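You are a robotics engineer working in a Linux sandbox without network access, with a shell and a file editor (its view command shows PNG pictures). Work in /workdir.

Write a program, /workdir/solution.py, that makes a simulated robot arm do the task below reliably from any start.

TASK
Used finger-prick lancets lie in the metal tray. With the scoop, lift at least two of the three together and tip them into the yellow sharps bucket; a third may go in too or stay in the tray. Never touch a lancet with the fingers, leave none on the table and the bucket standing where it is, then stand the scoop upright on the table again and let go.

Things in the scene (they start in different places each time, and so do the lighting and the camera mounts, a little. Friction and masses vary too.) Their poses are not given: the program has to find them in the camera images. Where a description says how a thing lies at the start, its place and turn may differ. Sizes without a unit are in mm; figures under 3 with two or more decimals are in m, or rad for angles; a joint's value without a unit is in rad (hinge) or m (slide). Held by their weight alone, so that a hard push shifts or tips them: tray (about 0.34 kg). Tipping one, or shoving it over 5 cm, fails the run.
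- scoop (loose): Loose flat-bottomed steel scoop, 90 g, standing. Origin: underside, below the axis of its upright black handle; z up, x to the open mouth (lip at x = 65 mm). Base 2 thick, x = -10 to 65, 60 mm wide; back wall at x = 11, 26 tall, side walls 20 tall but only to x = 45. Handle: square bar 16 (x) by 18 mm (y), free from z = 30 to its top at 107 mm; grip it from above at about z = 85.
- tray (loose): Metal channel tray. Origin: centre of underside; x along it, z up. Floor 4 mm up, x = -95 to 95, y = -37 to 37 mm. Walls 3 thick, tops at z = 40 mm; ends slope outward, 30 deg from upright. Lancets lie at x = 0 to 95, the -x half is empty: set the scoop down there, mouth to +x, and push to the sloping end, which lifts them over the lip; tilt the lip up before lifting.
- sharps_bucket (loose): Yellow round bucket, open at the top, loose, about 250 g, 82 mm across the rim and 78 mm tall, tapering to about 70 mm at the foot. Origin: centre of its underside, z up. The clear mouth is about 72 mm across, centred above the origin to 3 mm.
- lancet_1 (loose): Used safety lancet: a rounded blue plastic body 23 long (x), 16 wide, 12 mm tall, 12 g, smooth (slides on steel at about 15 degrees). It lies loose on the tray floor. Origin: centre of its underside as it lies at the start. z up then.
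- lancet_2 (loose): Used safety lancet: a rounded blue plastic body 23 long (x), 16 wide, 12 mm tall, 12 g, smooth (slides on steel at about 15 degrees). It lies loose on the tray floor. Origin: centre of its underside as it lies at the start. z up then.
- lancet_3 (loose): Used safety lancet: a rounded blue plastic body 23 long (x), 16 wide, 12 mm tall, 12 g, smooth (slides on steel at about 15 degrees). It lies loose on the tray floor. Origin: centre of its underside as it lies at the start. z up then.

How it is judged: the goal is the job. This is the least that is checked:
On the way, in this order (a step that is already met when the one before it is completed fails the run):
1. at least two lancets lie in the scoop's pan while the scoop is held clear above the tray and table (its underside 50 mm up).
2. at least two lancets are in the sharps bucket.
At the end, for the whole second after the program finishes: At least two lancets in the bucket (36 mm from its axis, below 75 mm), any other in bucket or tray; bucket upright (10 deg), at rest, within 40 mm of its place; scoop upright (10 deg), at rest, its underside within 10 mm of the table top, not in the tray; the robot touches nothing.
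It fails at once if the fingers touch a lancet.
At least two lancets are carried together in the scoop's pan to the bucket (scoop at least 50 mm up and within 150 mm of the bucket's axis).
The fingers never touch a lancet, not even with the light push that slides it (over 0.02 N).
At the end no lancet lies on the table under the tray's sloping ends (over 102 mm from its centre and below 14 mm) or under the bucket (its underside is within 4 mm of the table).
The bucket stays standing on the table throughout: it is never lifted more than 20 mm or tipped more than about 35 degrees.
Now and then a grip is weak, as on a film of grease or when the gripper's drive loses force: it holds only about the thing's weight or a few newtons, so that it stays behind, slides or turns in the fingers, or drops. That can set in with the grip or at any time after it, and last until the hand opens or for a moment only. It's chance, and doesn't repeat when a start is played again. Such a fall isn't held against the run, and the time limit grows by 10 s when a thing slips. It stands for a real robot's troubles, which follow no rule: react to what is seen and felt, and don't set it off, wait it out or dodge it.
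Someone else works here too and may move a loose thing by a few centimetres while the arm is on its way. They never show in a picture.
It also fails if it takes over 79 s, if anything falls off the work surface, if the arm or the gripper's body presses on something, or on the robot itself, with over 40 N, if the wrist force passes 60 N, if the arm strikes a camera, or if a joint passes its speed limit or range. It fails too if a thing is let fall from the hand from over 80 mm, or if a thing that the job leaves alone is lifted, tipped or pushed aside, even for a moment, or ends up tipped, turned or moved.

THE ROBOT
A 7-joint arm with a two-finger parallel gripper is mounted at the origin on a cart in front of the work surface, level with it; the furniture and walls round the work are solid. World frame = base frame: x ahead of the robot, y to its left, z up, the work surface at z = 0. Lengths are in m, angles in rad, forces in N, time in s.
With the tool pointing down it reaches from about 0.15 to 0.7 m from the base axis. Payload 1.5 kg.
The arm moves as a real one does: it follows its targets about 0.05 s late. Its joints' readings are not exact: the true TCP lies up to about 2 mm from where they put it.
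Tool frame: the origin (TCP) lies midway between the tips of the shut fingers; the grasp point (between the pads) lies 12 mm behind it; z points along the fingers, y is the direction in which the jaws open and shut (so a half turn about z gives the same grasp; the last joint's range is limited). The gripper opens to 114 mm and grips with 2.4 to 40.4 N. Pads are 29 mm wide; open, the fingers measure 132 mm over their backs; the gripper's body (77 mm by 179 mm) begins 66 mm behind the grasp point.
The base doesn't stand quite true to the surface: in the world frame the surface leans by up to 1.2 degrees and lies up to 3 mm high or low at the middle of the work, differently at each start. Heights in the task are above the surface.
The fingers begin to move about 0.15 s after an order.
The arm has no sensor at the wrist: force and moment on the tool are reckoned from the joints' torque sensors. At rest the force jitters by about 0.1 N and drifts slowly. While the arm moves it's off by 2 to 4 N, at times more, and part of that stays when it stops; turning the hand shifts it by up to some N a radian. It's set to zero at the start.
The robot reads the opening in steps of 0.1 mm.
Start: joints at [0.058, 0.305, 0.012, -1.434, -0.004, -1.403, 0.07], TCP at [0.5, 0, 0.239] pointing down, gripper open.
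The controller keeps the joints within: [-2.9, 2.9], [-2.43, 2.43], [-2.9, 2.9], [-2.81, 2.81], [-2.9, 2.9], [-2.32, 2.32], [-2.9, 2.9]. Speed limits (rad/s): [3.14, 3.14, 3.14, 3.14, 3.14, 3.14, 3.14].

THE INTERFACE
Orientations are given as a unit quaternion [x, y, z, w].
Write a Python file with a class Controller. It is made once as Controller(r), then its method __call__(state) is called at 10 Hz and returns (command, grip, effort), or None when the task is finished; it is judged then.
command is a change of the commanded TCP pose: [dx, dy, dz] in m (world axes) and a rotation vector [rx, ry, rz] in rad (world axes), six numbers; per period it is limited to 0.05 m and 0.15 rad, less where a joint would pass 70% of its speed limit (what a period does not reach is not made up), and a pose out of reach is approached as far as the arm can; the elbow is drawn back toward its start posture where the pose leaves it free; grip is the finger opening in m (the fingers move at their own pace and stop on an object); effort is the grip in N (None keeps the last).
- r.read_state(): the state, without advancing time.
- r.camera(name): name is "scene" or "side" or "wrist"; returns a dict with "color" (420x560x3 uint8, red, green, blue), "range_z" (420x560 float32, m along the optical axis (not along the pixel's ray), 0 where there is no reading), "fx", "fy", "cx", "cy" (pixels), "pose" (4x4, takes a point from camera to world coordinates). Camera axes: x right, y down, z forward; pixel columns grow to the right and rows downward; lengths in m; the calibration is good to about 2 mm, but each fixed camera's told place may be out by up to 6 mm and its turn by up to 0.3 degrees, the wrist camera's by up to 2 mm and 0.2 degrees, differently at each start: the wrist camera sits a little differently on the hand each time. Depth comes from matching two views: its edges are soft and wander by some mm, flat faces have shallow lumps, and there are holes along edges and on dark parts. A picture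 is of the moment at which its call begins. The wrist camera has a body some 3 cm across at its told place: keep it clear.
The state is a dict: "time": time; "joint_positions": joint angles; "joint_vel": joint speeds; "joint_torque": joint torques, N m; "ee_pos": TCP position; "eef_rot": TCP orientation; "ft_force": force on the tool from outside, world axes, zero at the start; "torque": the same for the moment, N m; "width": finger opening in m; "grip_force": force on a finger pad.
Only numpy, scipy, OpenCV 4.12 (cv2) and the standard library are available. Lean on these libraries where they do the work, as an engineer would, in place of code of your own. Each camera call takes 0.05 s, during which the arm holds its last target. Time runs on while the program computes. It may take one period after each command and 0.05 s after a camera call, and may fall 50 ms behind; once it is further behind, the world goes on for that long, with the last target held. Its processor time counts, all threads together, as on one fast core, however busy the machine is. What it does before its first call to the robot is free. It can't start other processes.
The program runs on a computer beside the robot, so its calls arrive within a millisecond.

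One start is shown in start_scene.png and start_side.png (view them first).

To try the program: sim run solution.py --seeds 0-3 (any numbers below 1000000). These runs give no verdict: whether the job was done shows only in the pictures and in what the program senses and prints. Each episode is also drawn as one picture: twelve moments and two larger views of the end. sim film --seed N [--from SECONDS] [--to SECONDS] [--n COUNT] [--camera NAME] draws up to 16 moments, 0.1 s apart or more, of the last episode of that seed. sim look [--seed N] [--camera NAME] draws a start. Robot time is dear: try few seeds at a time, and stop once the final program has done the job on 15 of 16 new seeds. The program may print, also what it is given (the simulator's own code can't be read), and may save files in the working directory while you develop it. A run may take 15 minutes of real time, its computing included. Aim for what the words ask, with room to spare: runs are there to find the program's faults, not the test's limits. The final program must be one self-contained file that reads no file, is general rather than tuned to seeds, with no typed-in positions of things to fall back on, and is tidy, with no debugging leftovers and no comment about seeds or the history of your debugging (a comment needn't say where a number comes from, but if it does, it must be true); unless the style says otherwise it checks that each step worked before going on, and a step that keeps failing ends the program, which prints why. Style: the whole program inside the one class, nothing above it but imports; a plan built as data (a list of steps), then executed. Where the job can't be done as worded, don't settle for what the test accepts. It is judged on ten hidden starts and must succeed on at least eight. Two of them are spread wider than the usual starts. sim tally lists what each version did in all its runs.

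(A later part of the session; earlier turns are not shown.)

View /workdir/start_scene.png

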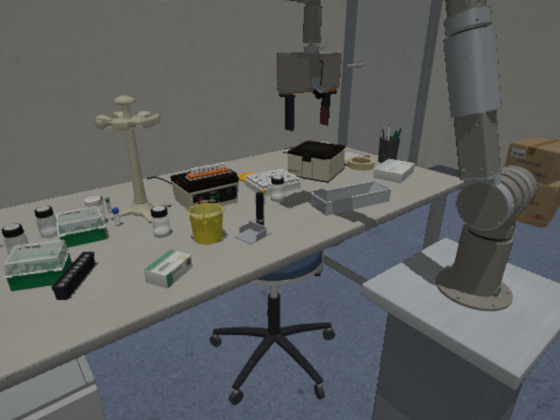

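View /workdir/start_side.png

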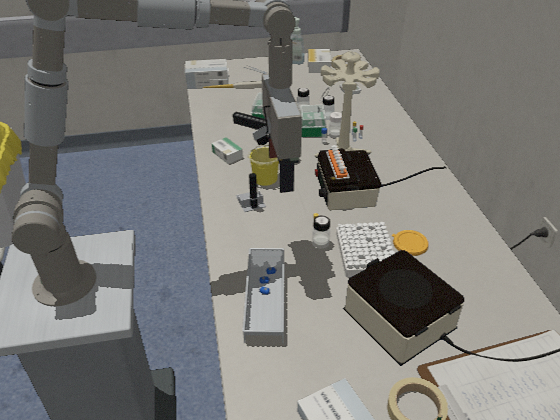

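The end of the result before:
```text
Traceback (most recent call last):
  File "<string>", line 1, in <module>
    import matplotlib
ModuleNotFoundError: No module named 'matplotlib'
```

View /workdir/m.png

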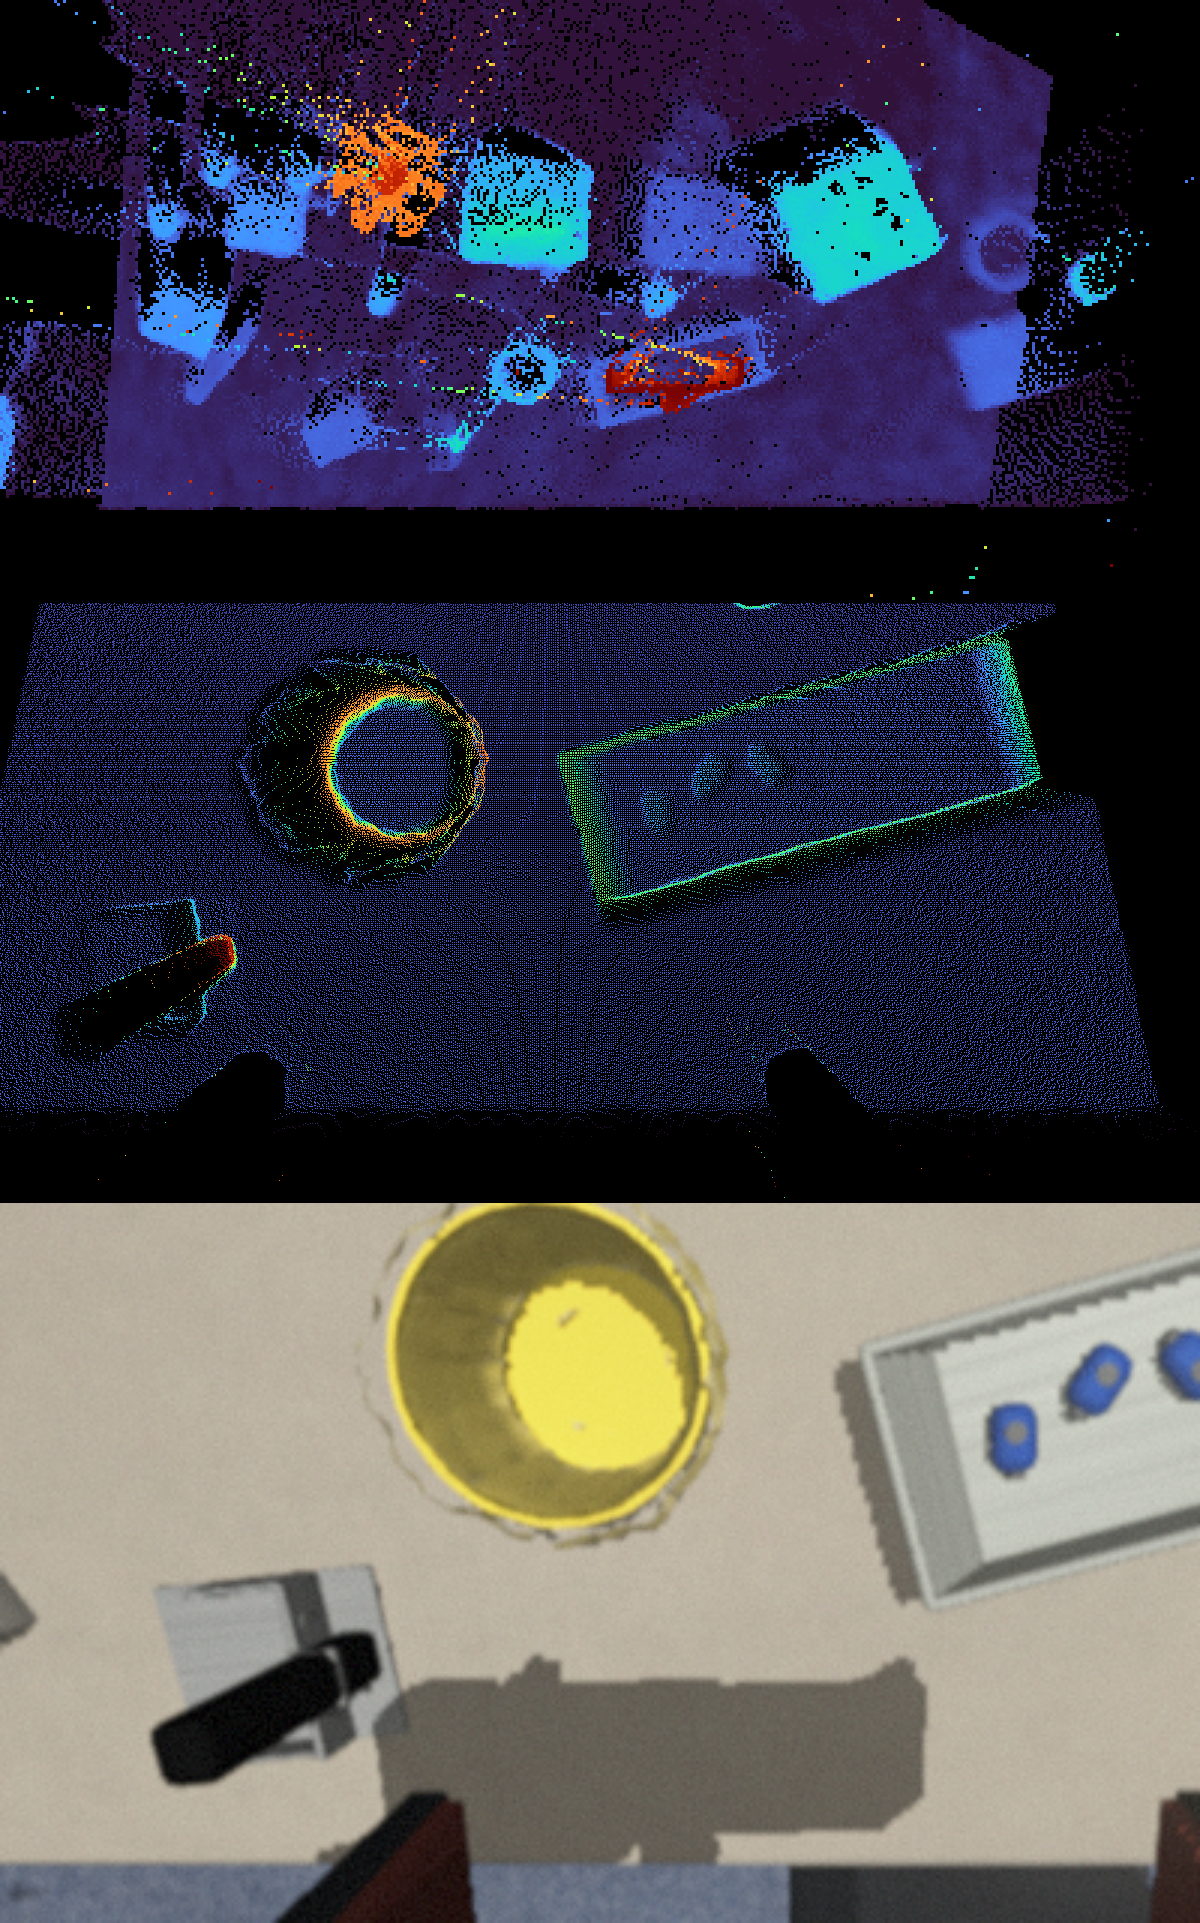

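```bash
cd /workdir; cat > solution.py <<'E'
import cv2
import numpy as np
from scipy.optimize import least_squares
from scipy.spatial.transform import Rotation


class Controller:
    # Shapes as boxes in the thing's own frame: centre (mm), half sizes (mm), pitch (deg).
    SCOOP = [((27.5, 0, 1), (37.5, 30, 1), 0), ((10, 0, 13), (1, 30, 13), 0),
             ((28, 29, 10), (17, 1, 10), 0), ((28, -29, 10), (17, 1, 10), 0),
             ((0, 0, 54), (8, 9, 53), 0)]
    TRAY = [((0, 0, 2), (95, 37, 2), 0),
            ((0, 38.5, 20), (118, 1.5, 20), 0), ((0, -38.5, 20), (118, 1.5, 20), 0),
            ((106.7, 0, 21.2), (1.5, 37, 20.8), 30), ((-106.7, 0, 21.2), (1.5, 37, 20.8), -30)]
    BLUR = 2.0

    def __init__(self, r):
        self.r = r
        self.table = np.eye(4)

    @staticmethod
    def pose(x=0.0, y=0.0, z=0.0, yaw=0.0, pitch=0.0, roll=0.0):
        T = np.eye(4)
        T[:3, :3] = Rotation.from_euler("ZYX", [yaw, pitch, roll]).as_matrix()
        T[:3, 3] = x, y, z
        return T

    @staticmethod
    def apply(T, points):
        return points @ T[:3, :3].T.astype(np.float32) + T[:3, 3].astype(np.float32)

    @staticmethod
    def yaw_of(T):
        return np.arctan2(T[1, 0], T[0, 0])

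    def look(self, level=True):
        view = self.r.camera("wrist")
        v, u = np.mgrid[:420, :560].astype(np.float32)
        rays = np.dstack([(u - view["cx"]) / view["fx"], (v - view["cy"]) / view["fy"], np.ones_like(u)]).astype(np.float32)
        depth = view["range_z"]
        local = rays * depth[..., None]
        valid = depth > 0
        if level:
            self.level_table(self.apply(view["pose"], local[::4, ::4][valid[::4, ::4]]))
        eye = np.linalg.inv(self.table) @ view["pose"]
        hsv = cv2.cvtColor(view["color"], cv2.COLOR_RGB2HSV)
        view.update(rays=rays, eye=eye, valid=valid, points=self.apply(eye, local), hsv=hsv)
        return view

    def level_table(self, points):
        points = points[(np.abs(points[:, 2]) < 0.02) & (np.hypot(points[:, 0], points[:, 1]) > 0.3)]
        A = np.c_[points[:, :2], np.ones(len(points))]
        keep = np.ones(len(points), bool)
        for band in (0.006, 0.003, 0.002, 0.0015, 0.0015):
            plane = np.linalg.lstsq(A[keep], points[keep, 2], rcond=None)[0]
            keep = np.abs(A @ plane - points[:, 2]) < band
        self.table = self.pose(z=plane[2], pitch=-np.arctan(plane[0]), roll=np.arctan(plane[1]))

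    def render(self, shape, T, eye, rays):
        depth = np.full(rays.shape[1], np.inf, np.float32)
        seen_from = np.linalg.inv(T) @ eye
        for centre, half, pitch in shape:
            c, s = np.cos(np.radians(pitch)), np.sin(np.radians(pitch))
            turn = np.array([[c, 0, -s], [0, 1, 0], [s, 0, c]])
            origin = (turn @ (seen_from[:3, 3] - np.array(centre) / 1000)).astype(np.float32)[:, None]
            inverse = 1 / ((turn @ seen_from[:3, :3]).astype(np.float32) @ rays + np.float32(1e-9))
            middle, spread = -origin * inverse, np.float32(half)[:, None] / 1000 * np.abs(inverse)
            near, far = (middle - spread).max(0), (middle + spread).min(0)
            depth = np.where(near < far, np.minimum(depth, near), depth)
        return depth

    def mismatch(self, view, shape, T0, ceiling, margin=14):
        corners = np.array([np.add(c, np.multiply(h, s)) for c, h, _ in shape
                            for s in ((1, 1, 1), (-1, 1, 1), (1, -1, 1), (-1, -1, 1), (1,1,-1),(-1,1,-1),(1,-1,-1),(-1,-1,-1))]) / 1000
        p = self.apply(np.linalg.inv(view["eye"]) @ T0, corners)
        px = p[:, :2] / p[:, 2:] * view["fx"] + (view["cx"], view["cy"])
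        (u0, v0), (u1, v1) = np.clip([px.min(0) - margin, px.max(0) + margin], 0, (560, 420)).astype(int)
        window = np.s_[v0:v1, u0:u1]
        size = (v1 - v0, u1 - u0)
        rays = np.ascontiguousarray(view["rays"][window].reshape(-1, 3).T)
        ground = (-view["eye"][2, 3] / (view["eye"][2, :3] @ rays)).astype(np.float32)
        valid = view["valid"][window]
        hidden = cv2.dilate((valid & (view["points"][window][..., 2] > ceiling)).astype(np.uint8), np.ones((11, 11)))
        use = valid & (hidden == 0)
        measured = view["range_z"][window]
        def residual(T, blur=self.BLUR):
            depth = np.minimum(self.render(shape, T, view["eye"], rays), ground).reshape(size)
            self.dbg=(cv2.GaussianBlur(depth, (0, 0), blur),measured,use,view['color'][window],depth)
            return (cv2.GaussianBlur(depth, (0, 0), blur) - measured)[use]
        return residual

    def fit(self, view, shape, T0, ceiling, free=(0, 1, 3)):
        residual = self.mismatch(view, shape, T0, ceiling)
        unit = np.array([0.001, 0.001, 0.001, 0.015, 0.015, 0.015])
        def moved(q):
            full = np.zeros(6); full[list(free)] = q
            return T0 @ self.pose(*(full * unit))
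        f = lambda q: residual(moved(q)) * 1000
        def jac(q):
            return np.column_stack([(f(q + d) - f(q - d)) / 1.4 for d in 0.7 * np.eye(len(free))])
        sol = least_squares(f, np.zeros(len(free)), jac, loss="soft_l1", f_scale=2.0, max_nfev=10, xtol=0.01, ftol=1e-3)
        return moved(sol.x), np.mean(np.minimum(np.abs(sol.fun), 10))
E
cat > t.py <<'E'
import pickle,time,cv2,numpy as np
from solution import Controller as C
class R:
    def camera(s,n): return dict(s.c)
r=R(); c=C(r)
L=pickle.load(open('d/cap1.pkl','rb'))
ims=[]
def show(v,sh,T,ce):
    f=c.mismatch(v,sh,T,ce)
    print([ (b,round(float(np.mean(np.minimum(np.abs(f(T,b)),.01)))*1e3,3)) for b in (1,1.5,2,2.5,3,4)])
    f(T); a,m,u,col,d=c.dbg
    e=cv2.applyColorMap(np.clip((a-m)*u*1e4+128,0,255).astype('u1'),cv2.COLORMAP_JET)
    col=cv2.resize(col[...,::-1],None,fx=3,fy=3); ed=np.abs(cv2.Laplacian(d,-1))>.0015
    col[1::3,1::3][ed]=(0,0,255)
    im=np.hstack([col,cv2.resize(e,None,fx=3,fy=3)]); ims.append(np.pad(im,((0,0),(0,2200-im.shape[1]),(0,0))))
for k in (2,3,4,5):
    r.c=L[k][1]; v=c.look(); print(k,c.table[2])
    t=time.process_time(); T,e=c.fit(v,c.TRAY,c.pose(.51,0.0,0,np.radians(105)),.05); print('tray',T[:3,3],np.degrees(c.yaw_of(T)),e,time.process_time()-t)
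    if k in(2,5):show(v,c.TRAY,T,.05)
    if k in (3,4):
        t=time.process_time();T,e=c.fit(v,c.SCOOP,c.pose(.405,0.29,0,np.radians(100)),.12); print('scoop',T[:3,3],np.degrees(c.yaw_of(T)),e,time.process_time()-t); show(v,c.SCOOP,T,.12)
cv2.imwrite('m.png',np.vstack(ims))
E
OMP_NUM_THREADS=1 python3 t.py
```

View /workdir/m.png

```text
2 [-2.01011191e-02  2.52679623e-04  9.99797920e-01  1.11143849e-02]
tray [ 0.49614694 -0.00280361  0.        ] 105.3133245149973 1.5040643 0.29960446499999993
[(1, 1.311), (1.5, 1.373), (2, 1.511), (2.5, 1.682), (3, 1.854), (4, 2.188)]
3 [-1.99700926e-02  3.38762980e-04  9.99800520e-01  1.07988393e-02]
tray [ 0.4963425 -0.0023505  0.       ] 105.18452568468159 1.6148354 0.21734970499999995
scoop [0.40320255 0.29144692 0.        ] 99.36786521064418 1.6604701 0.05293141000000001
[(1, 1.482), (1.5, 1.444), (2, 1.623), (2.5, 1.894), (3, 2.162), (4, 2.683)]
4 [-1.97087757e-02 -9.90597301e-04  9.99805272e-01  1.06199814e-02]
tray [ 0.49586304 -0.00314302  0.        ] 105.39594231647912 1.4623376 0.44420696000000004
scoop [0.40385408 0.28961916 0.        ] 99.54477469405293 1.7714604 0.045678711000000094
[(1, 1.646), (1.5, 1.698), (2, 1.783), (2.5, 1.894), (3, 2.022), (4, 2.342)]
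5 [-0.01957172  0.00142575  0.99980744  0.01086683]
tray [ 0.49671085 -0.00246126  0.        ] 105.45918846856796 1.5153184 0.3696684990000001
[(1, 1.337), (1.5, 1.385), (2, 1.45), (2.5, 1.546), (3, 1.665), (4, 1.914)]
```

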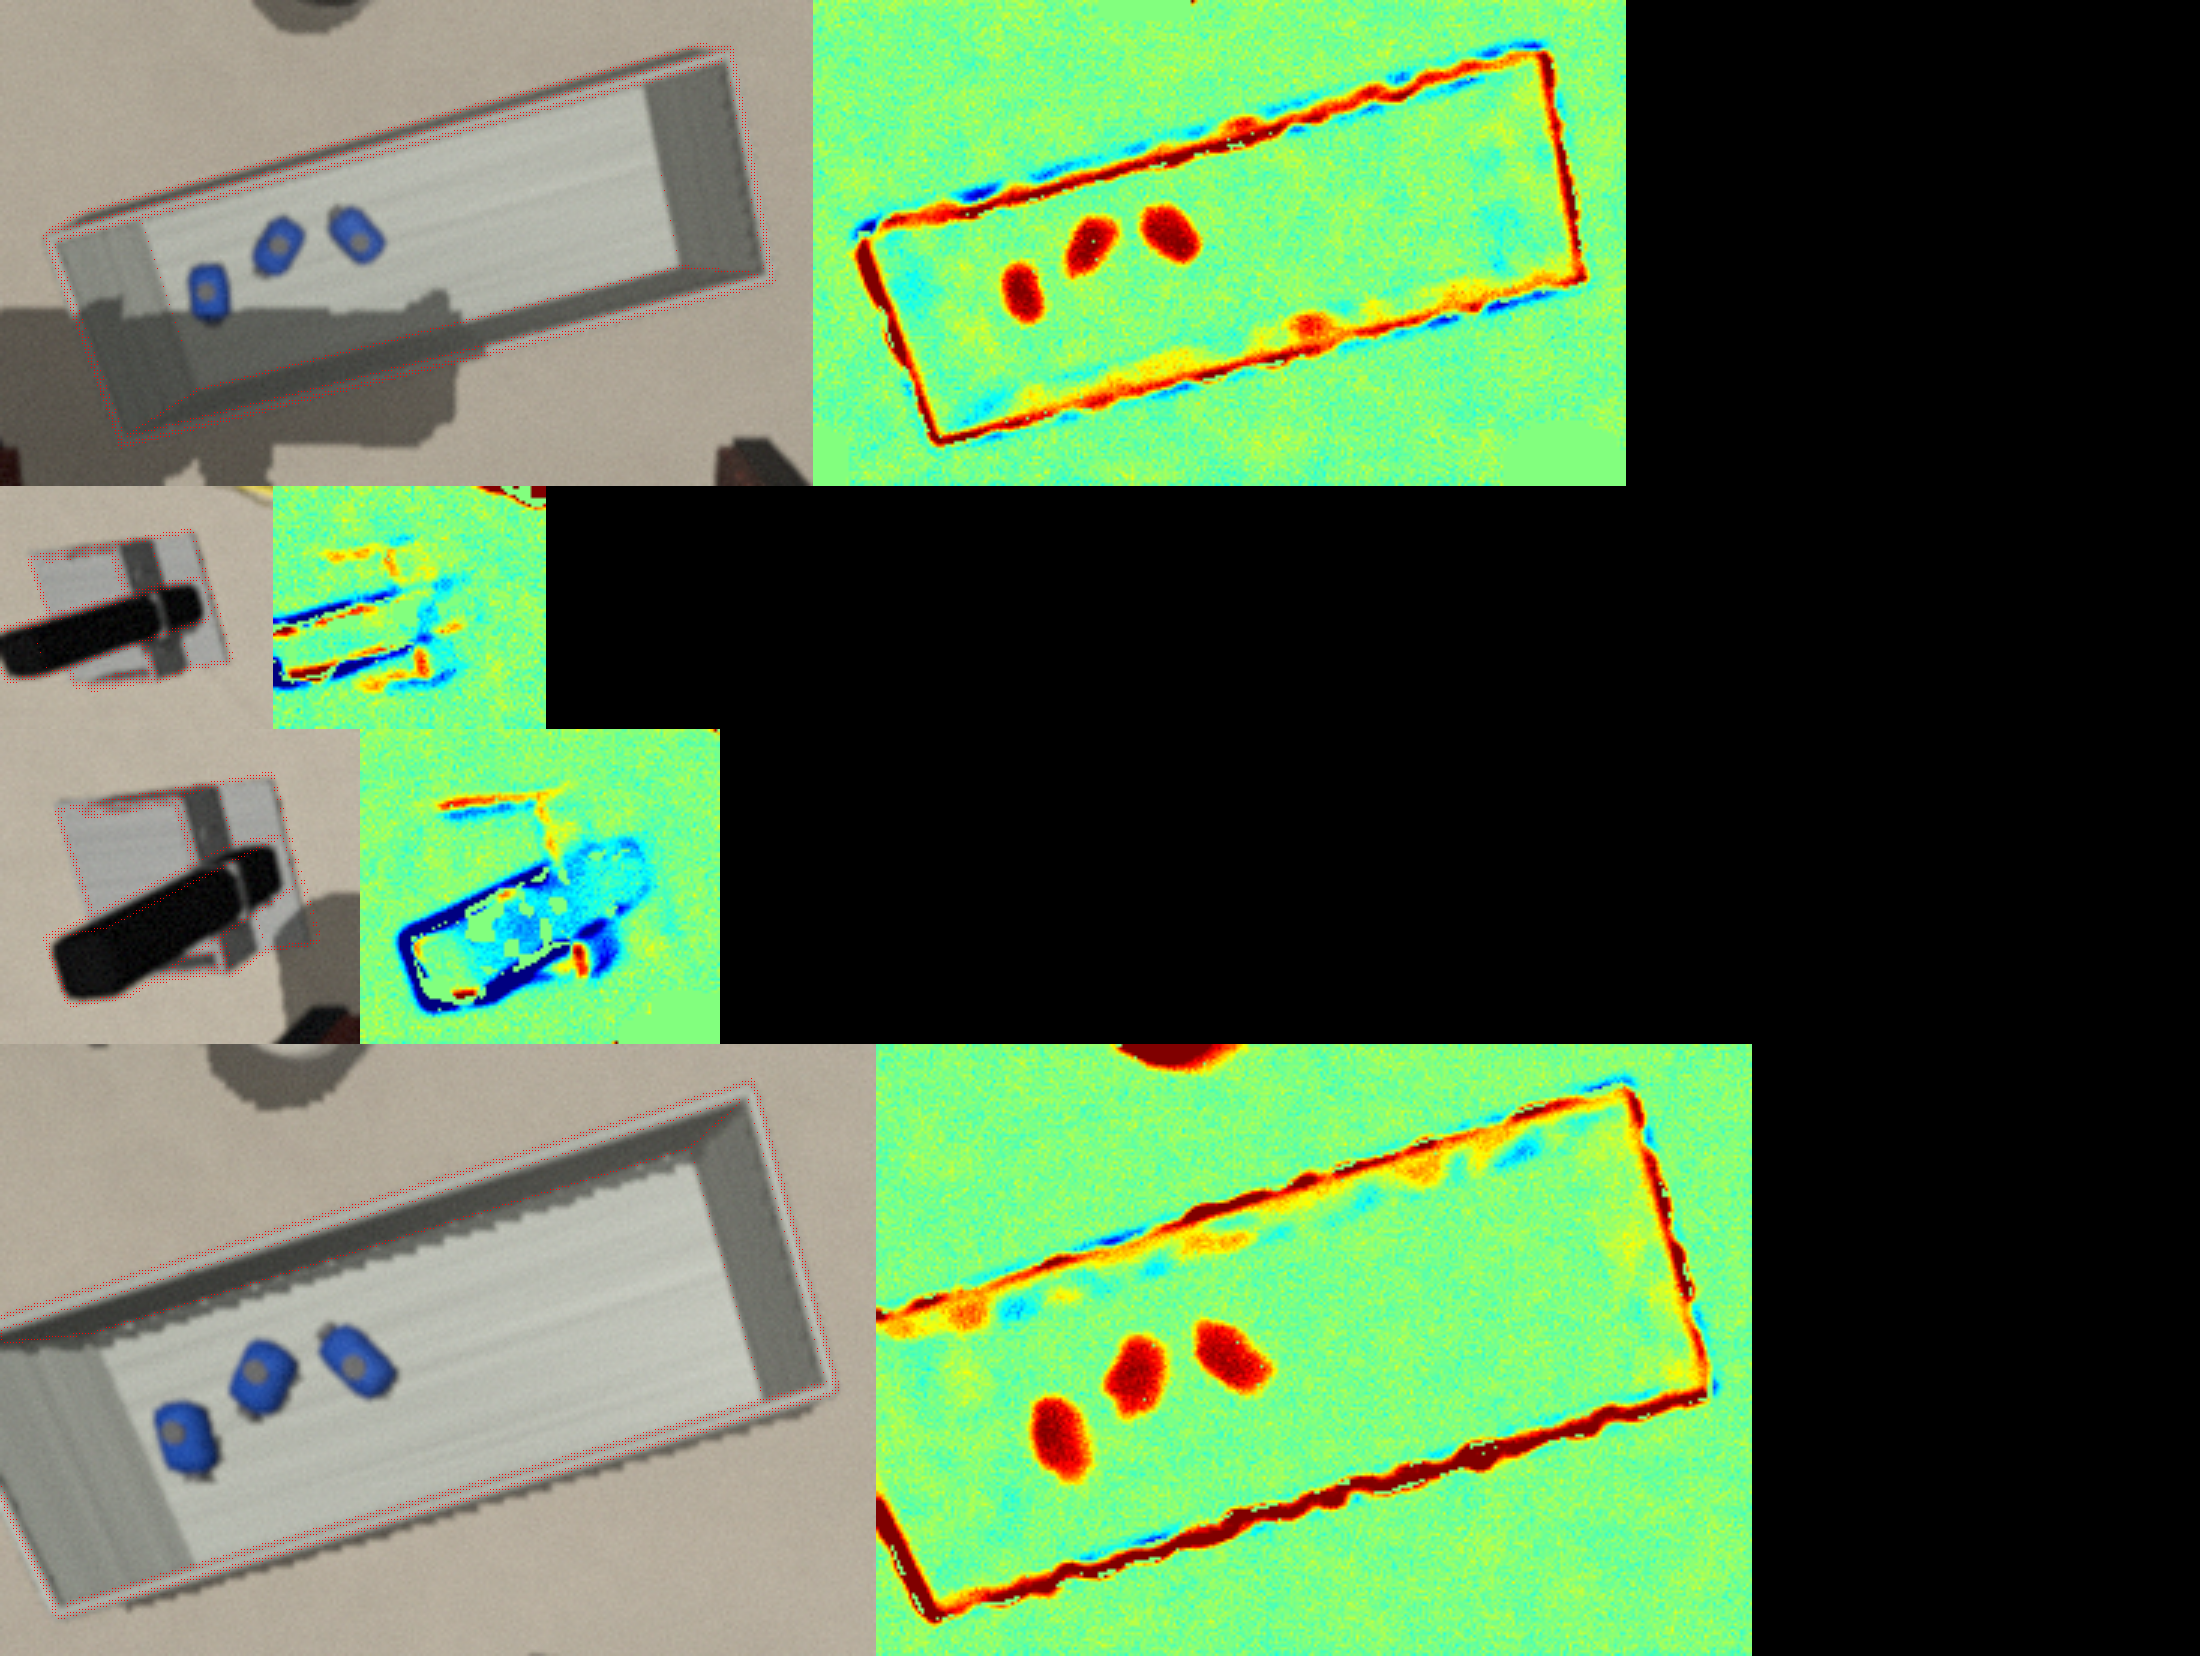

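```bash
cd /workdir; cat > solution.py <<'E'
import itertools

import cv2
import numpy as np
from scipy.optimize import least_squares
from scipy.spatial.transform import Rotation


class Controller:
    """Scoops the lancets out of the tray, tips them into the bucket and puts the scoop down.

    Poses are 4x4 matrices in the table frame (the world frame, levelled to the surface).
    Moves steer the work frame: the TCP while the hand is empty, the middle of the lip while
    it holds the scoop. Positive pitch is lip down. Steps are generators that yield one
    command a period.
    """

    # Shapes as boxes in the thing's own frame: centre (mm), half sizes (mm), pitch (deg).
    SCOOP = [((27.5, 0, 1), (37.5, 30, 1), 0), ((10, 0, 13), (1, 30, 13), 0),
             ((28, 29, 10), (17, 1, 10), 0), ((28, -29, 10), (17, 1, 10), 0),
             ((0, 0, 54), (7.5, 8.5, 53), 0)]
    TRAY = [((0, 0, 2), (95, 37, 2), 0),
            ((0, 38.5, 20), (118, 1.5, 20), 0), ((0, -38.5, 20), (118, 1.5, 20), 0),
            ((106.7, 0, 21.2), (1.5, 37, 20.8), 30), ((-106.7, 0, 21.2), (1.5, 37, 20.8), -30)]
    LIP, SCOOP_LENGTH, HANDLE_TOP, HANDLE_WIDTH = 0.065, 0.075, 0.107, 0.016
    TRAY_FLOOR, TRAY_END, TRAY_SLOPE = 0.004, 0.095, np.tan(np.radians(30))
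    BUCKET_TOP, BUCKET_RADIUS = 0.078, 0.038
    LANCET_AREA = 0.00031

    GRIP_HEIGHT = 0.068          # TCP above the scoop's underside
    OPENING, EFFORT = 0.060, 40.0
    CARRY_HEIGHT = 0.100         # the scoop's lowest point, to pass over the bucket
    PUSH_PITCH, CRADLE_PITCH, CARRY_PITCH, POUR_PITCH = np.radians([3, -23, -12, 40])

    # Top-down height maps cover the arm's reach.
    MAP_CORNER, MAP_CELL, MAP_SIZE = np.array([0.15, -0.7]), 0.004, (150, 350)

    class Fault(Exception):
        """A step's check failed."""

    class Slip(Fault):
        """The scoop has moved in the fingers or left them."""

    def __init__(self, r):
        self.r = r
        # Name, action, and the step to go back to when its check fails.
        self.plan = [
            ("survey", self.survey, "survey"),
            ("grip scoop", self.grip_scoop, "grip scoop"),
            ("enter tray", self.enter_tray, "enter tray"),
            ("push", self.push, "enter tray"),
            ("lift lancets", self.lift_lancets, "enter tray"),
            ("pour", self.pour, "pour"),
            ("stand scoop", self.stand_scoop, "stand scoop"),
            ("let go", self.let_go, "let go"),
        ]
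        self.job = self.execute()
        self.state = self.target = None
        self.opening = self.OPENING
        self.table = np.eye(4)
        self.work = self.pose(roll=np.pi)
        self.pan = None
        self.scoop = self.tray = self.bucket = None
        self.heights = np.full(self.MAP_SIZE, -1.0, np.float32)

    def __call__(self, state):
        self.state = state
        if self.target is None:
            self.target = self.tcp()
        return next(self.job, None)

    def execute(self):
        names = [name for name, _, _ in self.plan]
        failures = dict.fromkeys(names, 0)
        index = 0
        while index < len(self.plan):
            name, action, back = self.plan[index]
            try:
                yield from action()
                self.say(f"{name}: done")
                index += 1
            except self.Fault as fault:
                self.say(f"{name}: {fault}")
                failures[name] += 1
                if failures[name] >= 3 or isinstance(fault, self.Slip):
                    self.say(f"giving up: '{name}' keeps failing")
                    return
                index = names.index(back)

    def say(self, text):
        print(f"[{self.state['time']:5.1f} s] {text}")

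    # ------------------------------------------------------------------ steps

    def survey(self):
        """Look over the work from above, right and left, and find the three things."""
        views = []
        for side in (-1, 1):
            yield from self.move(self.pose(0.46, 0.13 * side, 0.32), speed=0.35)
            yield from self.wait(2)
            views.append(self.look())
        self.tray = self.find_tray(views)
        self.bucket = self.find_bucket(views)
        self.scoop = self.find_scoop(views)

    def grip_scoop(self):
        """Grip the handle by its front and back faces, so that the pads hold the scoop's pitch."""
        self.opening = self.OPENING
        here = self.here()
        # Of the two grips, half a turn apart, take the one that turns the wrist less.
        turn = min((np.pi / 2, -np.pi / 2), key=lambda a: max(
            abs(self.yaw_of(T @ self.pose(yaw=a))) for T in (self.scoop, self.tray)))
        for _ in range(5):
            aim = self.scoop
            yield from self.move(aim @ self.pose(z=self.HANDLE_TOP + 0.02, yaw=turn), speed=0.3)
            yield from self.settle()
            self.scoop = self.find_scoop([self.look()])
            if self.apart(aim, self.scoop) < 0.004:
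                break
        else:
            raise self.Fault("the scoop does not stay in one place")
        goal = self.scoop @ self.pose(z=self.GRIP_HEIGHT, yaw=turn)
        yield from self.move(goal, speed=0.1)
        yield from self.settle()
        self.opening = 0.0
        for _ in range(25):
            yield from self.wait(1)
            if self.state["width"] < self.HANDLE_WIDTH + 0.004 and self.state["grip_force"] > 1:
                break
        yield from self.wait(3)
        if abs(self.state["width"] - self.HANDLE_WIDTH) > 0.003:
            raise self.Fault(f"the fingers closed to {self.state['width'] * 1000:.1f} mm")
        self.learn_grip()
        yield from self.move(self.raised(0.02), speed=0.08)
        self.check_grip()

    def enter_tray(self):
        """Carry the scoop to the tray's empty half and set its lip on the floor."""
        entry = -0.014
        yield from self.carry(self.tray @ self.pose(entry, 0, 0.055, pitch=self.PUSH_PITCH))
        for _ in range(5):
            aim = self.tray
            yield from self.settle()
            self.tray = self.find_tray([self.look()], near=aim)
            yield from self.move(self.tray @ self.pose(entry, 0, 0.055, pitch=self.PUSH_PITCH), speed=0.1)
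            if self.apart(aim, self.tray) < 0.004:
                break
        else:
            raise self.Fault("the tray does not stay in one place")
        yield from self.move(self.tray @ self.pose(entry, 0, self.TRAY_FLOOR + 0.004, pitch=self.PUSH_PITCH), speed=0.08)
        yield from self.settle()
        self.floor = yield from self.touch_down(0.008)

    def push(self):
        """Slide the lip along the floor to the foot of the sloping end."""
        yield from self.move(self.tray @ self.pose(self.TRAY_END - 0.001, 0, self.floor, pitch=self.PUSH_PITCH), speed=0.05)
        yield from self.wait(2)
        aim = self.tray
        self.tray = self.find_tray([self.look()], near=aim)
        self.say(f"tray moved {(np.linalg.inv(aim) @ self.tray)[:3, 3] * 1000}")

    def lift_lancets(self):
        """Run the lip up the slope, heel down, so that the lancets slide back; then lift."""
        rise = self.SCOOP_LENGTH * np.sin(-self.CRADLE_PITCH) + 0.002
        x = self.TRAY_END - 0.001 + rise * self.TRAY_SLOPE
        yield from self.move(self.tray @ self.pose(x, 0, self.floor + rise, pitch=self.CRADLE_PITCH), speed=0.05, turn=0.4)
        yield from self.wait(3)
        yield from self.move(self.tray @ self.pose(x - 0.015, 0, 0.075, pitch=self.CARRY_PITCH), speed=0.08)
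        yield from self.wait(2)
        count = self.count_in_pan(self.look())
        self.say(f"about {count:.1f} lancets in the pan")
        if count < 1.5:
            raise self.Fault("too few lancets in the pan")

    def pour(self):
        """Hold the lip just over the bucket's mouth and tip the scoop about it."""
        def spout(pitch, z):
            return self.pose(*self.bucket, z, yaw=self.yaw_of(self.tray)) @ self.pose(-0.012, pitch=pitch)

        high = self.CARRY_HEIGHT + self.SCOOP_LENGTH * np.sin(-self.CARRY_PITCH)
        for _ in range(5):
            aim = self.bucket
            yield from self.carry(spout(self.CARRY_PITCH, high))
            yield from self.settle()
            self.bucket = self.find_bucket([self.look()])
            if np.linalg.norm(aim - self.bucket) < 0.005:
                break
        else:
            raise self.Fault("the bucket does not stay in one place")
        yield from self.move(spout(np.radians(5), self.BUCKET_TOP + 0.007), speed=0.08)
        yield from self.move(spout(self.POUR_PITCH, self.BUCKET_TOP + 0.003), turn=0.4)
        yield from self.wait(5)
        self.say(f"about {self.count_in_pan(self.look()):.1f} lancets left in the pan")
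        yield from self.move(spout(0, self.CARRY_HEIGHT), turn=0.8)

    def stand_scoop(self):
        """Stand the scoop on a free spot of the table."""
        spot = self.scoop @ self.pose(self.LIP)
        yield from self.carry(spot @ self.pose(z=0.004))
        yield from self.settle()
        yield from self.touch_down(0.008)

    def let_go(self):
        """Open the hand, draw it up and see that the scoop stands."""
        self.pan = None
        self.opening = self.OPENING
        yield from self.wait(8)
        yield from self.move(self.raised(0.08), speed=0.15)
        yield from self.wait(2)
        self.scoop = self.find_scoop([self.look()])

    # ------------------------------------------------------------------ motion

    def tcp(self):
        T = np.eye(4)
        T[:3, :3] = Rotation.from_quat(self.state["eef_rot"]).as_matrix()
        T[:3, 3] = self.state["ee_pos"]
        return T

    def here(self):
        """The measured pose of the work frame."""
        return np.linalg.inv(self.table) @ self.tcp() @ self.work

    def aimed(self):
        """The commanded pose of the work frame."""
        return np.linalg.inv(self.table) @ self.target @ self.work

    def raised(self, height):
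        return self.pose(z=height) @ self.aimed()

    def command(self, goal=None):
        """One period's command, which takes the work frame to the goal."""
        change = np.zeros(6)
        if goal is not None:
            target = self.table @ goal @ np.linalg.inv(self.work)
            change = self.difference(self.target, target)
            self.target = target
        return change, self.opening, self.EFFORT

    def wait(self, periods):
        for _ in range(periods):
            yield self.command()

    def move(self, goal, speed=0.2, turn=0.8):
        """A smooth straight move; speed (m/s) and turn (rad/s) are the peak rates."""
        start = self.aimed()
        change = self.difference(start, goal)
        seconds = np.pi / 2 * max(np.linalg.norm(change[:3]) / speed, np.linalg.norm(change[3:]) / turn)
        periods = int(np.ceil(10 * max(seconds, 2.5 * np.sqrt(np.linalg.norm(change[:3]) / 2), 0.1)))
        for period in range(1, periods + 1):
            share = (1 - np.cos(np.pi * period / periods)) / 2
            yield self.command(self.shifted(start, share * change))
            if self.pan is not None and period % 3 == 0:
                self.check_grip()

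    def settle(self):
        yield from self.wait(3)

    def carry(self, goal):
        """Up to the carrying height, across, and down to the goal."""
        start = self.aimed()
        if np.linalg.norm((goal - start)[:2, 3]) > 0.01:
            for T in (start, goal):
                heel_drop = max(0.0, self.SCOOP_LENGTH * T[2, 0])
                yield from self.move(self.pose(z=max(0.0, self.CARRY_HEIGHT + heel_drop - T[2, 3])) @ T)
        yield from self.move(goal)

    def touch_down(self, reach):
        """Creep down until the surface pushes back; returns the commanded height there."""
        rest = self.state["ft_force"][2]
        for _ in range(int(reach / 0.0004)):
            yield self.command(self.raised(-0.0004))
            if self.state["ft_force"][2] - rest > 5:
                break
        else:
            raise self.Fault("no surface felt under the scoop")
        yield self.command(self.raised(0.0004))
        yield from self.wait(3)
        return self.aimed()[2, 3]

    # ------------------------------------------------------------------ the scoop in the hand

    def learn_grip(self):
        """Measure where the scoop sits in the hand, and note which pixels show its pan."""
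        view = self.look()
        self.scoop, _ = self.fit(view, self.SCOOP, self.scoop, ceiling=0.05)
        self.work = np.linalg.inv(self.tcp()) @ self.table @ self.scoop @ self.pose(self.LIP)
        self.say(f"work {np.round(self.work[:3, 3] * 1000, 1)} {np.round(self.work[:3, :3], 3).tolist()}")
        self.eye_in_scoop = np.linalg.inv(self.scoop) @ view["eye"]
        x, y, z = np.moveaxis(self.apply(np.linalg.inv(self.scoop), view["points"]), -1, 0)
        floor = (x > 0.014) & (x < self.LIP - 0.005) & (np.abs(y) < 0.024) & (np.abs(z - 0.002) < 0.003)
        floor = cv2.morphologyEx(floor.astype(np.uint8), cv2.MORPH_CLOSE, np.ones((3, 3)))
        pixels = (cv2.erode(floor, np.ones((3, 3))) > 0) & view["valid"]
        self.pan = {"pixels": pixels, "depth": view["range_z"][pixels], "y": y[pixels]}

    def check_grip(self):
        """Raise Slip if the pan is no longer where it was in the wrist camera's picture."""
        if abs(self.state["width"] - self.HANDLE_WIDTH) > 0.004:
            raise self.Slip("the handle has left the pads")
        view = self.r.camera("wrist")
        pixels = self.pan["pixels"]
        covered = cv2.dilate(self.blue(view).astype(np.uint8), np.ones((13, 13)))[pixels] > 0
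        depth = view["range_z"][pixels]
        use = ~covered & (depth > 0)
        if use.sum() < 200:
            return
        sunk, y = (depth - self.pan["depth"])[use], self.pan["y"][use]
        left = y > np.median(y)
        halves = np.median(sunk[left]), np.median(sunk[~left])
        self.note = (use.sum(), *halves)
        if max(np.abs(halves)) > 0.003:
            raise self.Slip(f"the pan has shifted by {max(halves, key=abs) * 1000:.1f} mm")

    def count_in_pan(self, view):
        x, y, z = np.moveaxis(self.apply(self.eye_in_scoop @ np.linalg.inv(view["eye"]), view["points"]), -1, 0)
        return self.count_lancets(view, (x > 0.005) & (x < self.LIP + 0.005) & (np.abs(y) < 0.033) & (z > 0) & (z < 0.04))

    # ------------------------------------------------------------------ perception

    def look(self):
        """A wrist picture with its points in the table frame; also renews the table and map."""
        view = self.r.camera("wrist")
        v, u = np.indices(view["range_z"].shape, np.float32)
        rays = np.dstack([(u - view["cx"]) / view["fx"], (v - view["cy"]) / view["fy"], np.ones_like(u)]).astype(np.float32)
        local, valid = rays * view["range_z"][..., None], view["range_z"] > 0
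        self.level_table(self.apply(view["pose"], local[::4, ::4][valid[::4, ::4]]))
        eye = np.linalg.inv(self.table) @ view["pose"]
        view.update(rays=rays, eye=eye, valid=valid, points=self.apply(eye, local))
        return view

    def level_table(self, points):
        points = points[(np.abs(points[:, 2]) < 0.02) & (np.hypot(points[:, 0], points[:, 1]) > 0.3)]
        terms = np.c_[points[:, :2], np.ones(len(points))]
        keep = np.ones(len(points), bool)
        for band in (0.006, 0.003, 0.002, 0.0015, 0.0015):
            plane = np.linalg.lstsq(terms[keep], points[keep, 2], rcond=None)[0]
            keep = np.abs(terms @ plane - points[:, 2]) < band
        self.table = self.pose(z=plane[2], pitch=-np.arctan(plane[0]), roll=np.arctan(plane[1]))

    def height_map(self, points):
        """The highest point in each cell; -1 where nothing was seen."""
        cells = np.round((points[:, :2] - self.MAP_CORNER) / self.MAP_CELL).astype(int)
        inside = ((cells >= 0) & (cells < self.MAP_SIZE)).all(1)
        heights = np.full(self.MAP_SIZE, -1.0, np.float32)
        np.maximum.at(heights, tuple(cells[inside].T), points[inside, 2])
        return heights

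    @staticmethod
    def gather(views, select):
        return np.vstack([view["points"][view["valid"] & select(view)] for view in views])

    @staticmethod
    def blue(view):
        return cv2.inRange(cv2.cvtColor(view["color"], cv2.COLOR_RGB2HSV), (100, 80, 30), (128, 255, 255)) > 0

    def count_lancets(self, view, region):
        """How many lancets' worth of blue shows in a region of the picture."""
        depth = view["range_z"][self.blue(view) & region]
        return float(np.sum((depth / view["fx"]) ** 2)) / self.LANCET_AREA

    def find_tray(self, views, near=None):
        """Match the rim's outline in the height map, then fit the tray's shape."""
        heights = self.height_map(self.gather(views, lambda view: view["points"][..., 2] < 0.05))
        evidence = np.float32(heights > 0.022) - 0.5 * np.float32(np.abs(heights) < 0.012)
        a, b = np.mgrid[-34:35, -34:35] * self.MAP_CELL
        allowed = np.ones(self.MAP_SIZE, bool)
        yaws = np.radians(np.arange(0, 180, 4))
        if near is not None:
            allowed = np.linalg.norm(self.cell_places() - near[:2, 3], axis=-1) < 0.08
            yaws = self.yaw_of(near) + np.radians(np.arange(-28, 29, 4))
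        best = (-np.inf,)
        for yaw in yaws:
            along, across = a * np.cos(yaw) + b * np.sin(yaw), b * np.cos(yaw) - a * np.sin(yaw)
            rim = np.abs(np.maximum(np.abs(along) - 0.114, np.abs(across) - 0.038)) < 0.004
            floor = (np.abs(along) < 0.09) & (np.abs(across) < 0.028)
            score = cv2.filter2D(evidence, -1, np.float32(rim / rim.sum() - floor / floor.sum()), borderType=cv2.BORDER_CONSTANT)
            cell = np.unravel_index(np.argmax(np.where(allowed, score, -np.inf)), self.MAP_SIZE)
            best = max(best, (score[cell], yaw, cell))
        score, yaw, cell = best
        if score < 0.6:
            raise self.Fault("the tray is not in sight")
        tray = self.pose(*self.cell_places()[cell], yaw=yaw)
        tray, error = self.fit(self.nearest(views, tray), self.TRAY, tray, ceiling=0.05)
        self.say(f"tray {score:.2f} {error:.2f} {np.round(tray[:2, 3] * 1000, 1)} {np.degrees(self.yaw_of(tray)):.1f}")
        if near is None:
            blue = self.apply(np.linalg.inv(tray), self.gather(views, self.blue))
            lancets = blue[(np.abs(blue - (0, 0, 0.012)) < (0.11, 0.037, 0.012)).all(1)]
            if len(lancets) < 50:
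                raise self.Fault("no lancets are seen in the tray")
            if lancets[:, 0].mean() < 0:
                tray = tray @ self.pose(yaw=np.pi)
        return tray

    def find_bucket(self, views):
        """Fit a circle to the upper part of the largest yellow thing; returns its centre."""
        def yellow(view):
            hsv = cv2.cvtColor(view["color"], cv2.COLOR_RGB2HSV)
            return (cv2.inRange(hsv, (21, 90, 40), (36, 255, 255)) > 0) & (np.abs(view["points"][..., 2] - 0.07) < 0.012)

        points = self.gather(views, yellow)
        a, b = np.mgrid[-12:13, -12:13] * self.MAP_CELL
        ring = np.float32(np.abs(np.hypot(a, b) - self.BUCKET_RADIUS) < 0.004)
        score = cv2.filter2D(np.float32(self.height_map(points) > 0), -1, ring / ring.sum(), borderType=cv2.BORDER_CONSTANT)
        if score.max() < 0.2:
            raise self.Fault("the bucket is not in sight")
        centre = self.cell_places()[np.unravel_index(np.argmax(score), self.MAP_SIZE)]
        rim = points[np.linalg.norm(points[:, :2] - centre, axis=1) < 0.05, :2]
        centre = least_squares(lambda c: np.linalg.norm(rim - c, axis=1) - self.BUCKET_RADIUS,
                               centre, loss="soft_l1", f_scale=0.002).x
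        self.say(f"bucket {score.max():.2f} {np.round(centre * 1000, 1)} r {np.median(np.linalg.norm(rim - centre, axis=1)):.4f}")
        return centre

    def find_scoop(self, views):
        """Look for a slim post as tall as the handle, then fit the scoop's shape round it."""
        top = self.height_map(self.gather(views, lambda view: np.abs(view["points"][..., 2] - self.HANDLE_TOP + 0.002) < 0.012))
        posts = cv2.morphologyEx(np.uint8(top > 0), cv2.MORPH_CLOSE, np.ones((3, 3)))
        _, _, boxes, centres = cv2.connectedComponentsWithStats(posts)
        best = (np.inf,)
        for box, centre in zip(boxes[1:], centres[1:]):
            if box[4] < 10 or max(box[2:4]) > 10:
                continue
            x, y = self.MAP_CORNER + centre[::-1] * self.MAP_CELL
            view = self.nearest(views, self.pose(x, y))
            misfit = self.misfit(view, [((0, 0, 54), (60, 60, 54), 0)], self.pose(x, y), 0.12)
            scoop = min((self.pose(x, y, yaw=yaw) for yaw in np.radians(np.arange(0, 360, 15))),
                        key=lambda T: np.minimum(np.abs(misfit(self.SCOOP, T)), 8).mean())
            scoop, error = self.fit(view, self.SCOOP, scoop, ceiling=0.12)
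            self.say(f"scoop {error:.2f} {np.round(scoop[:2, 3] * 1000, 1)} {np.degrees(self.yaw_of(scoop)):.1f}")
            best = min(best, (error, scoop), key=lambda pair: pair[0])
        if best[0] > 3.5:
            raise self.Fault("no upright scoop is in sight")
        return best[1]

    def cell_places(self):
        return self.MAP_CORNER + np.moveaxis(np.indices(self.MAP_SIZE), 0, -1) * self.MAP_CELL

    @staticmethod
    def nearest(views, T):
        return min(views, key=lambda view: np.linalg.norm((view["eye"] - T)[:2, 3]))

    def fit(self, view, shape, guess, ceiling):
        """Slide and turn a shape on the table until it gives the measured depth.

        Returns its pose and the mean misfit in mm.
        """
        misfit = self.misfit(view, shape, guess, ceiling)

        def placed(q):
            return guess @ self.pose(q[0] / 1000, q[1] / 1000, yaw=q[2] * 0.015)

        def residual(q):
            return misfit(shape, placed(q))

        def slopes(q):
            return np.column_stack([(residual(q + d) - residual(q - d)) / 1.4 for d in 0.7 * np.eye(3)])

        result = least_squares(residual, np.zeros(3), slopes, loss="soft_l1", f_scale=2.0, max_nfev=10, xtol=0.01, ftol=1e-3)
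        return placed(result.x), np.minimum(np.abs(result.fun), 10).mean()

    def misfit(self, view, extent, T, ceiling):
        """A function giving rendered less measured depth (mm) in a window round the extent.

        Pixels that show something above the ceiling, such as the hand, are left out.
        """
        corners = np.array([np.add(centre, np.multiply(half, signs)) for centre, half, _ in extent
                            for signs in itertools.product((-1, 1), repeat=3)]) / 1000
        seen = self.apply(np.linalg.inv(view["eye"]) @ T, corners)
        pixels = seen[:, :2] / seen[:, 2:] * (view["fx"], view["fy"]) + (view["cx"], view["cy"])
        (u0, v0), (u1, v1) = np.clip([pixels.min(0) - 12, pixels.max(0) + 12], 0, view["valid"].shape[::-1]).astype(int)
        window = np.s_[v0:v1, u0:u1]
        valid, measured = view["valid"][window], view["range_z"][window]
        if valid.sum() < 500:
            raise self.Fault("the thing looked for is out of the picture")
        use = valid & (cv2.dilate(np.uint8(valid & (view["points"][window][..., 2] > ceiling)), np.ones((11, 11))) == 0)
        rays = np.ascontiguousarray(view["rays"][window].reshape(-1, 3).T)
        ground = np.float32(-view["eye"][2, 3] / (view["eye"][2, :3] @ rays))

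        def compare(shape, placed):
            depth = np.minimum(self.render(shape, np.linalg.inv(placed) @ view["eye"], rays), ground)
            # Like the camera, fatten and soften the edges of near things.
            depth = cv2.erode(depth.reshape(valid.shape), cv2.getStructuringElement(cv2.MORPH_CROSS, (3, 3)))
            return 1000 * (cv2.GaussianBlur(depth, (0, 0), 1.5) - measured)[use]

        return compare

    @staticmethod
    def render(shape, eye, rays):
        """Depth along each ray to the nearest box, seen from a camera pose in the shape's frame."""
        depth = np.full(rays.shape[1], np.inf, np.float32)
        for centre, half, pitch in shape:
            c, s = np.cos(np.radians(pitch)), np.sin(np.radians(pitch))
            turn = np.array([[c, 0, -s], [0, 1, 0], [s, 0, c]])
            origin = np.float32(turn @ (eye[:3, 3] - np.array(centre) / 1000))[:, None]
            inverse = 1 / (np.float32(turn @ eye[:3, :3]) @ rays + np.float32(1e-9))
            middle, spread = -origin * inverse, np.float32(half)[:, None] / 1000 * np.abs(inverse)
            near, far = (middle - spread).max(0), (middle + spread).min(0)
            depth = np.where(near < far, np.minimum(depth, near), depth)
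        return depth

    # ------------------------------------------------------------------ geometry

    @staticmethod
    def pose(x=0.0, y=0.0, z=0.0, yaw=0.0, pitch=0.0, roll=0.0):
        T = np.eye(4)
        T[:3, :3] = Rotation.from_euler("ZYX", [yaw, pitch, roll]).as_matrix()
        T[:3, 3] = x, y, z
        return T

    @staticmethod
    def apply(T, points):
        return points @ np.float32(T[:3, :3].T) + np.float32(T[:3, 3])

    @staticmethod
    def yaw_of(T):
        return np.arctan2(T[1, 0], T[0, 0])

    @staticmethod
    def difference(A, B):
        """The shift and rotation vector that take pose A to pose B."""
        return np.r_[(B - A)[:3, 3], Rotation.from_matrix(B[:3, :3] @ A[:3, :3].T).as_rotvec()]

    @staticmethod
    def shifted(T, change):
        result = T.copy()
        result[:3, 3] += change[:3]
        result[:3, :3] = Rotation.from_rotvec(change[3:]).as_matrix() @ T[:3, :3]
        return result

    def apart(self, A, B):
        """Distance between two poses, a turn counting by what it moves the scoop's lip."""
        change = self.difference(A, B)
        return np.linalg.norm(change[:3]) + self.LIP * np.linalg.norm(change[3:])
E
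cat > wrap.txt <<'E'


import pickle, glob, traceback
Base = Controller
class Controller(Base):
    def __init__(s, r):
        super().__init__(r); s.L=[]; s.V=[]; s.note=None; s.M=[]
    def look(s,*a,**k):
        v=super().look(*a,**k); s.V.append((s.state['time'],{k:v[k] for k in ('color','range_z','fx','fy','cx','cy','pose')})); return v
    def say(s,t):
        super().say(t); s.M.append((s.state['time'],t))
    def __call__(s, st):
        try: out=super().__call__(st)
        except Exception:
            traceback.print_exc(); out=None
        s.L.append(dict(st,here=s.here(),aim=s.aimed(),tray=s.tray,note=s.note,target=s.target,tcp=s.tcp())); s.note=None
        if out is None or st['time']>77 and not hasattr(s,'saved'):
            s.saved=1
            n='d/run%d_%d.pkl'%(len(glob.glob('d/run*')),int(abs(s.L[0]['joint_vel'][0])*1e6)); print(n)
            pickle.dump((s.L,s.V,s.M),open(n,'wb'))
        return out
E
cat > go.sh <<'E'
cat solution.py wrap.txt > dbg.py; sim run dbg.py --seeds $1
E
cat > lg.py <<'E'
import pickle,sys,glob,numpy as np
from solution import Controller as C
L,V,M=pickle.load(open(glob.glob('d/run%s_*'%sys.argv[1])[0],'rb'))
np.set_printoptions(precision=1,suppress=True,linewidth=200,floatmode='fixed',sign=' ')
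for l in L:
    if float(sys.argv[2])<=l['time']<=float(sys.argv[3]):
        Ti=np.linalg.inv(l['tray']) if l['tray'] is not None else np.eye(4)
        h,a=Ti@l['here'],Ti@l['aim']
        print('%5.2f'%l['time'],'aim',a[:3,3]*1e3,'is',h[:3,3]*1e3,'p%.1f'%np.degrees(-np.arcsin(h[2,0])),'F',Ti[:3,:3]@l['ft_force'],'w%.1f g%.1f'%(l['width']*1e3,l['grip_force']),'' if l['note'] is None else np.array(l['note'])*([1]+[1e3]*(len(l['note'])-1)))
E
cat > t.py <<'E'
import pickle,time,cv2,numpy as np
from solution import Controller as C
class R:
    def camera(s,n): return dict(s.c)
r=R(); c=C(r); c.state={'time':0}
L=pickle.load(open('d/cap1.pkl','rb'))
vs=[]
for k in (3,4):
    r.c=L[k][1]; vs.append(c.look())
for f in (c.find_tray,c.find_bucket,c.find_scoop):
    t=time.process_time(); f(vs); print(time.process_time()-t)
E
OMP_NUM_THREADS=1 python3 t.py && sh go.sh 1
```

```text
[  0.0 s] tray 1.35 1.51 [495.9  -2.5] 105.6
0.327672388
[  0.0 s] bucket 0.99 [496.9 198.3] r 0.0378
0.014666015000000088
[  0.0 s] scoop 2.08 [403.8 290. ] 97.4
0.0861716010000001
seed 1: ran (46.18 s, 0.97 s of it while the program computed)
  peaks (forces smoothed over 0.04 s; joint_speed as a share of its limit): {'wrist_N': 12.25, 'joint_speed': 0.41}
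  printed:
    [  2.5 s] tray 1.36 1.55 [496.4  -1.9] 105.3
    [  2.5 s] bucket 0.94 [497.4 198.7] r 0.0381
    [  2.5 s] scoop 2.30 [403.9 292. ] 90.0
    [  2.5 s] survey: done
    [  4.4 s] scoop 2.80 [357.3 230.2] 99.6
    [  4.4 s] scoop 1.72 [404.  291.2] 95.5
    [  5.2 s] scoop 1.52 [404.  290.9] 97.3
    [  7.5 s] work [ -1.  -66.3  69.9] [[-0.006, -1.0, 0.008], [-1.0, 0.006, 0.006], [-0.006, -0.008, -1.0]]
    [  8.0 s] grip scoop: done
    [ 13.2 s] tray 0.95 1.66 [496.   -2.8] 105.3
    [ 16.9 s] enter tray: no surface felt under the scoop
    [ 17.8 s] tray 0.95 1.65 [495.9  -2.9] 105.2
    [ 21.9 s] enter tray: done
    [ 26.1 s] tray 1.15 1.85 [495.7  -3.1] 105.4
    [ 26.1 s] tray moved [-0.12469382  0.24021678  0.        ]
    [ 26.1 s] push: done
    [ 29.9 s] about 1.7 lancets in the pan
    [ 29.9 s] lift lancets: done
    [ 31.7 s] bucket 0.65 [498.8 199.1] r 0.0380
    [ 35.8 s] about 0.0 lancets left in the pan
    [ 37.5 s] pour: done
    [ 42.8 s] stand scoop: done
    [ 44.7 s] scoop 1.57 [405.9 283.7] 96.9
    [ 44.7 s] let go: done
    d/run0_1516.pkl
seed 1 drawn, picture: /workdir/pics/film_3_1.png
1 run
```

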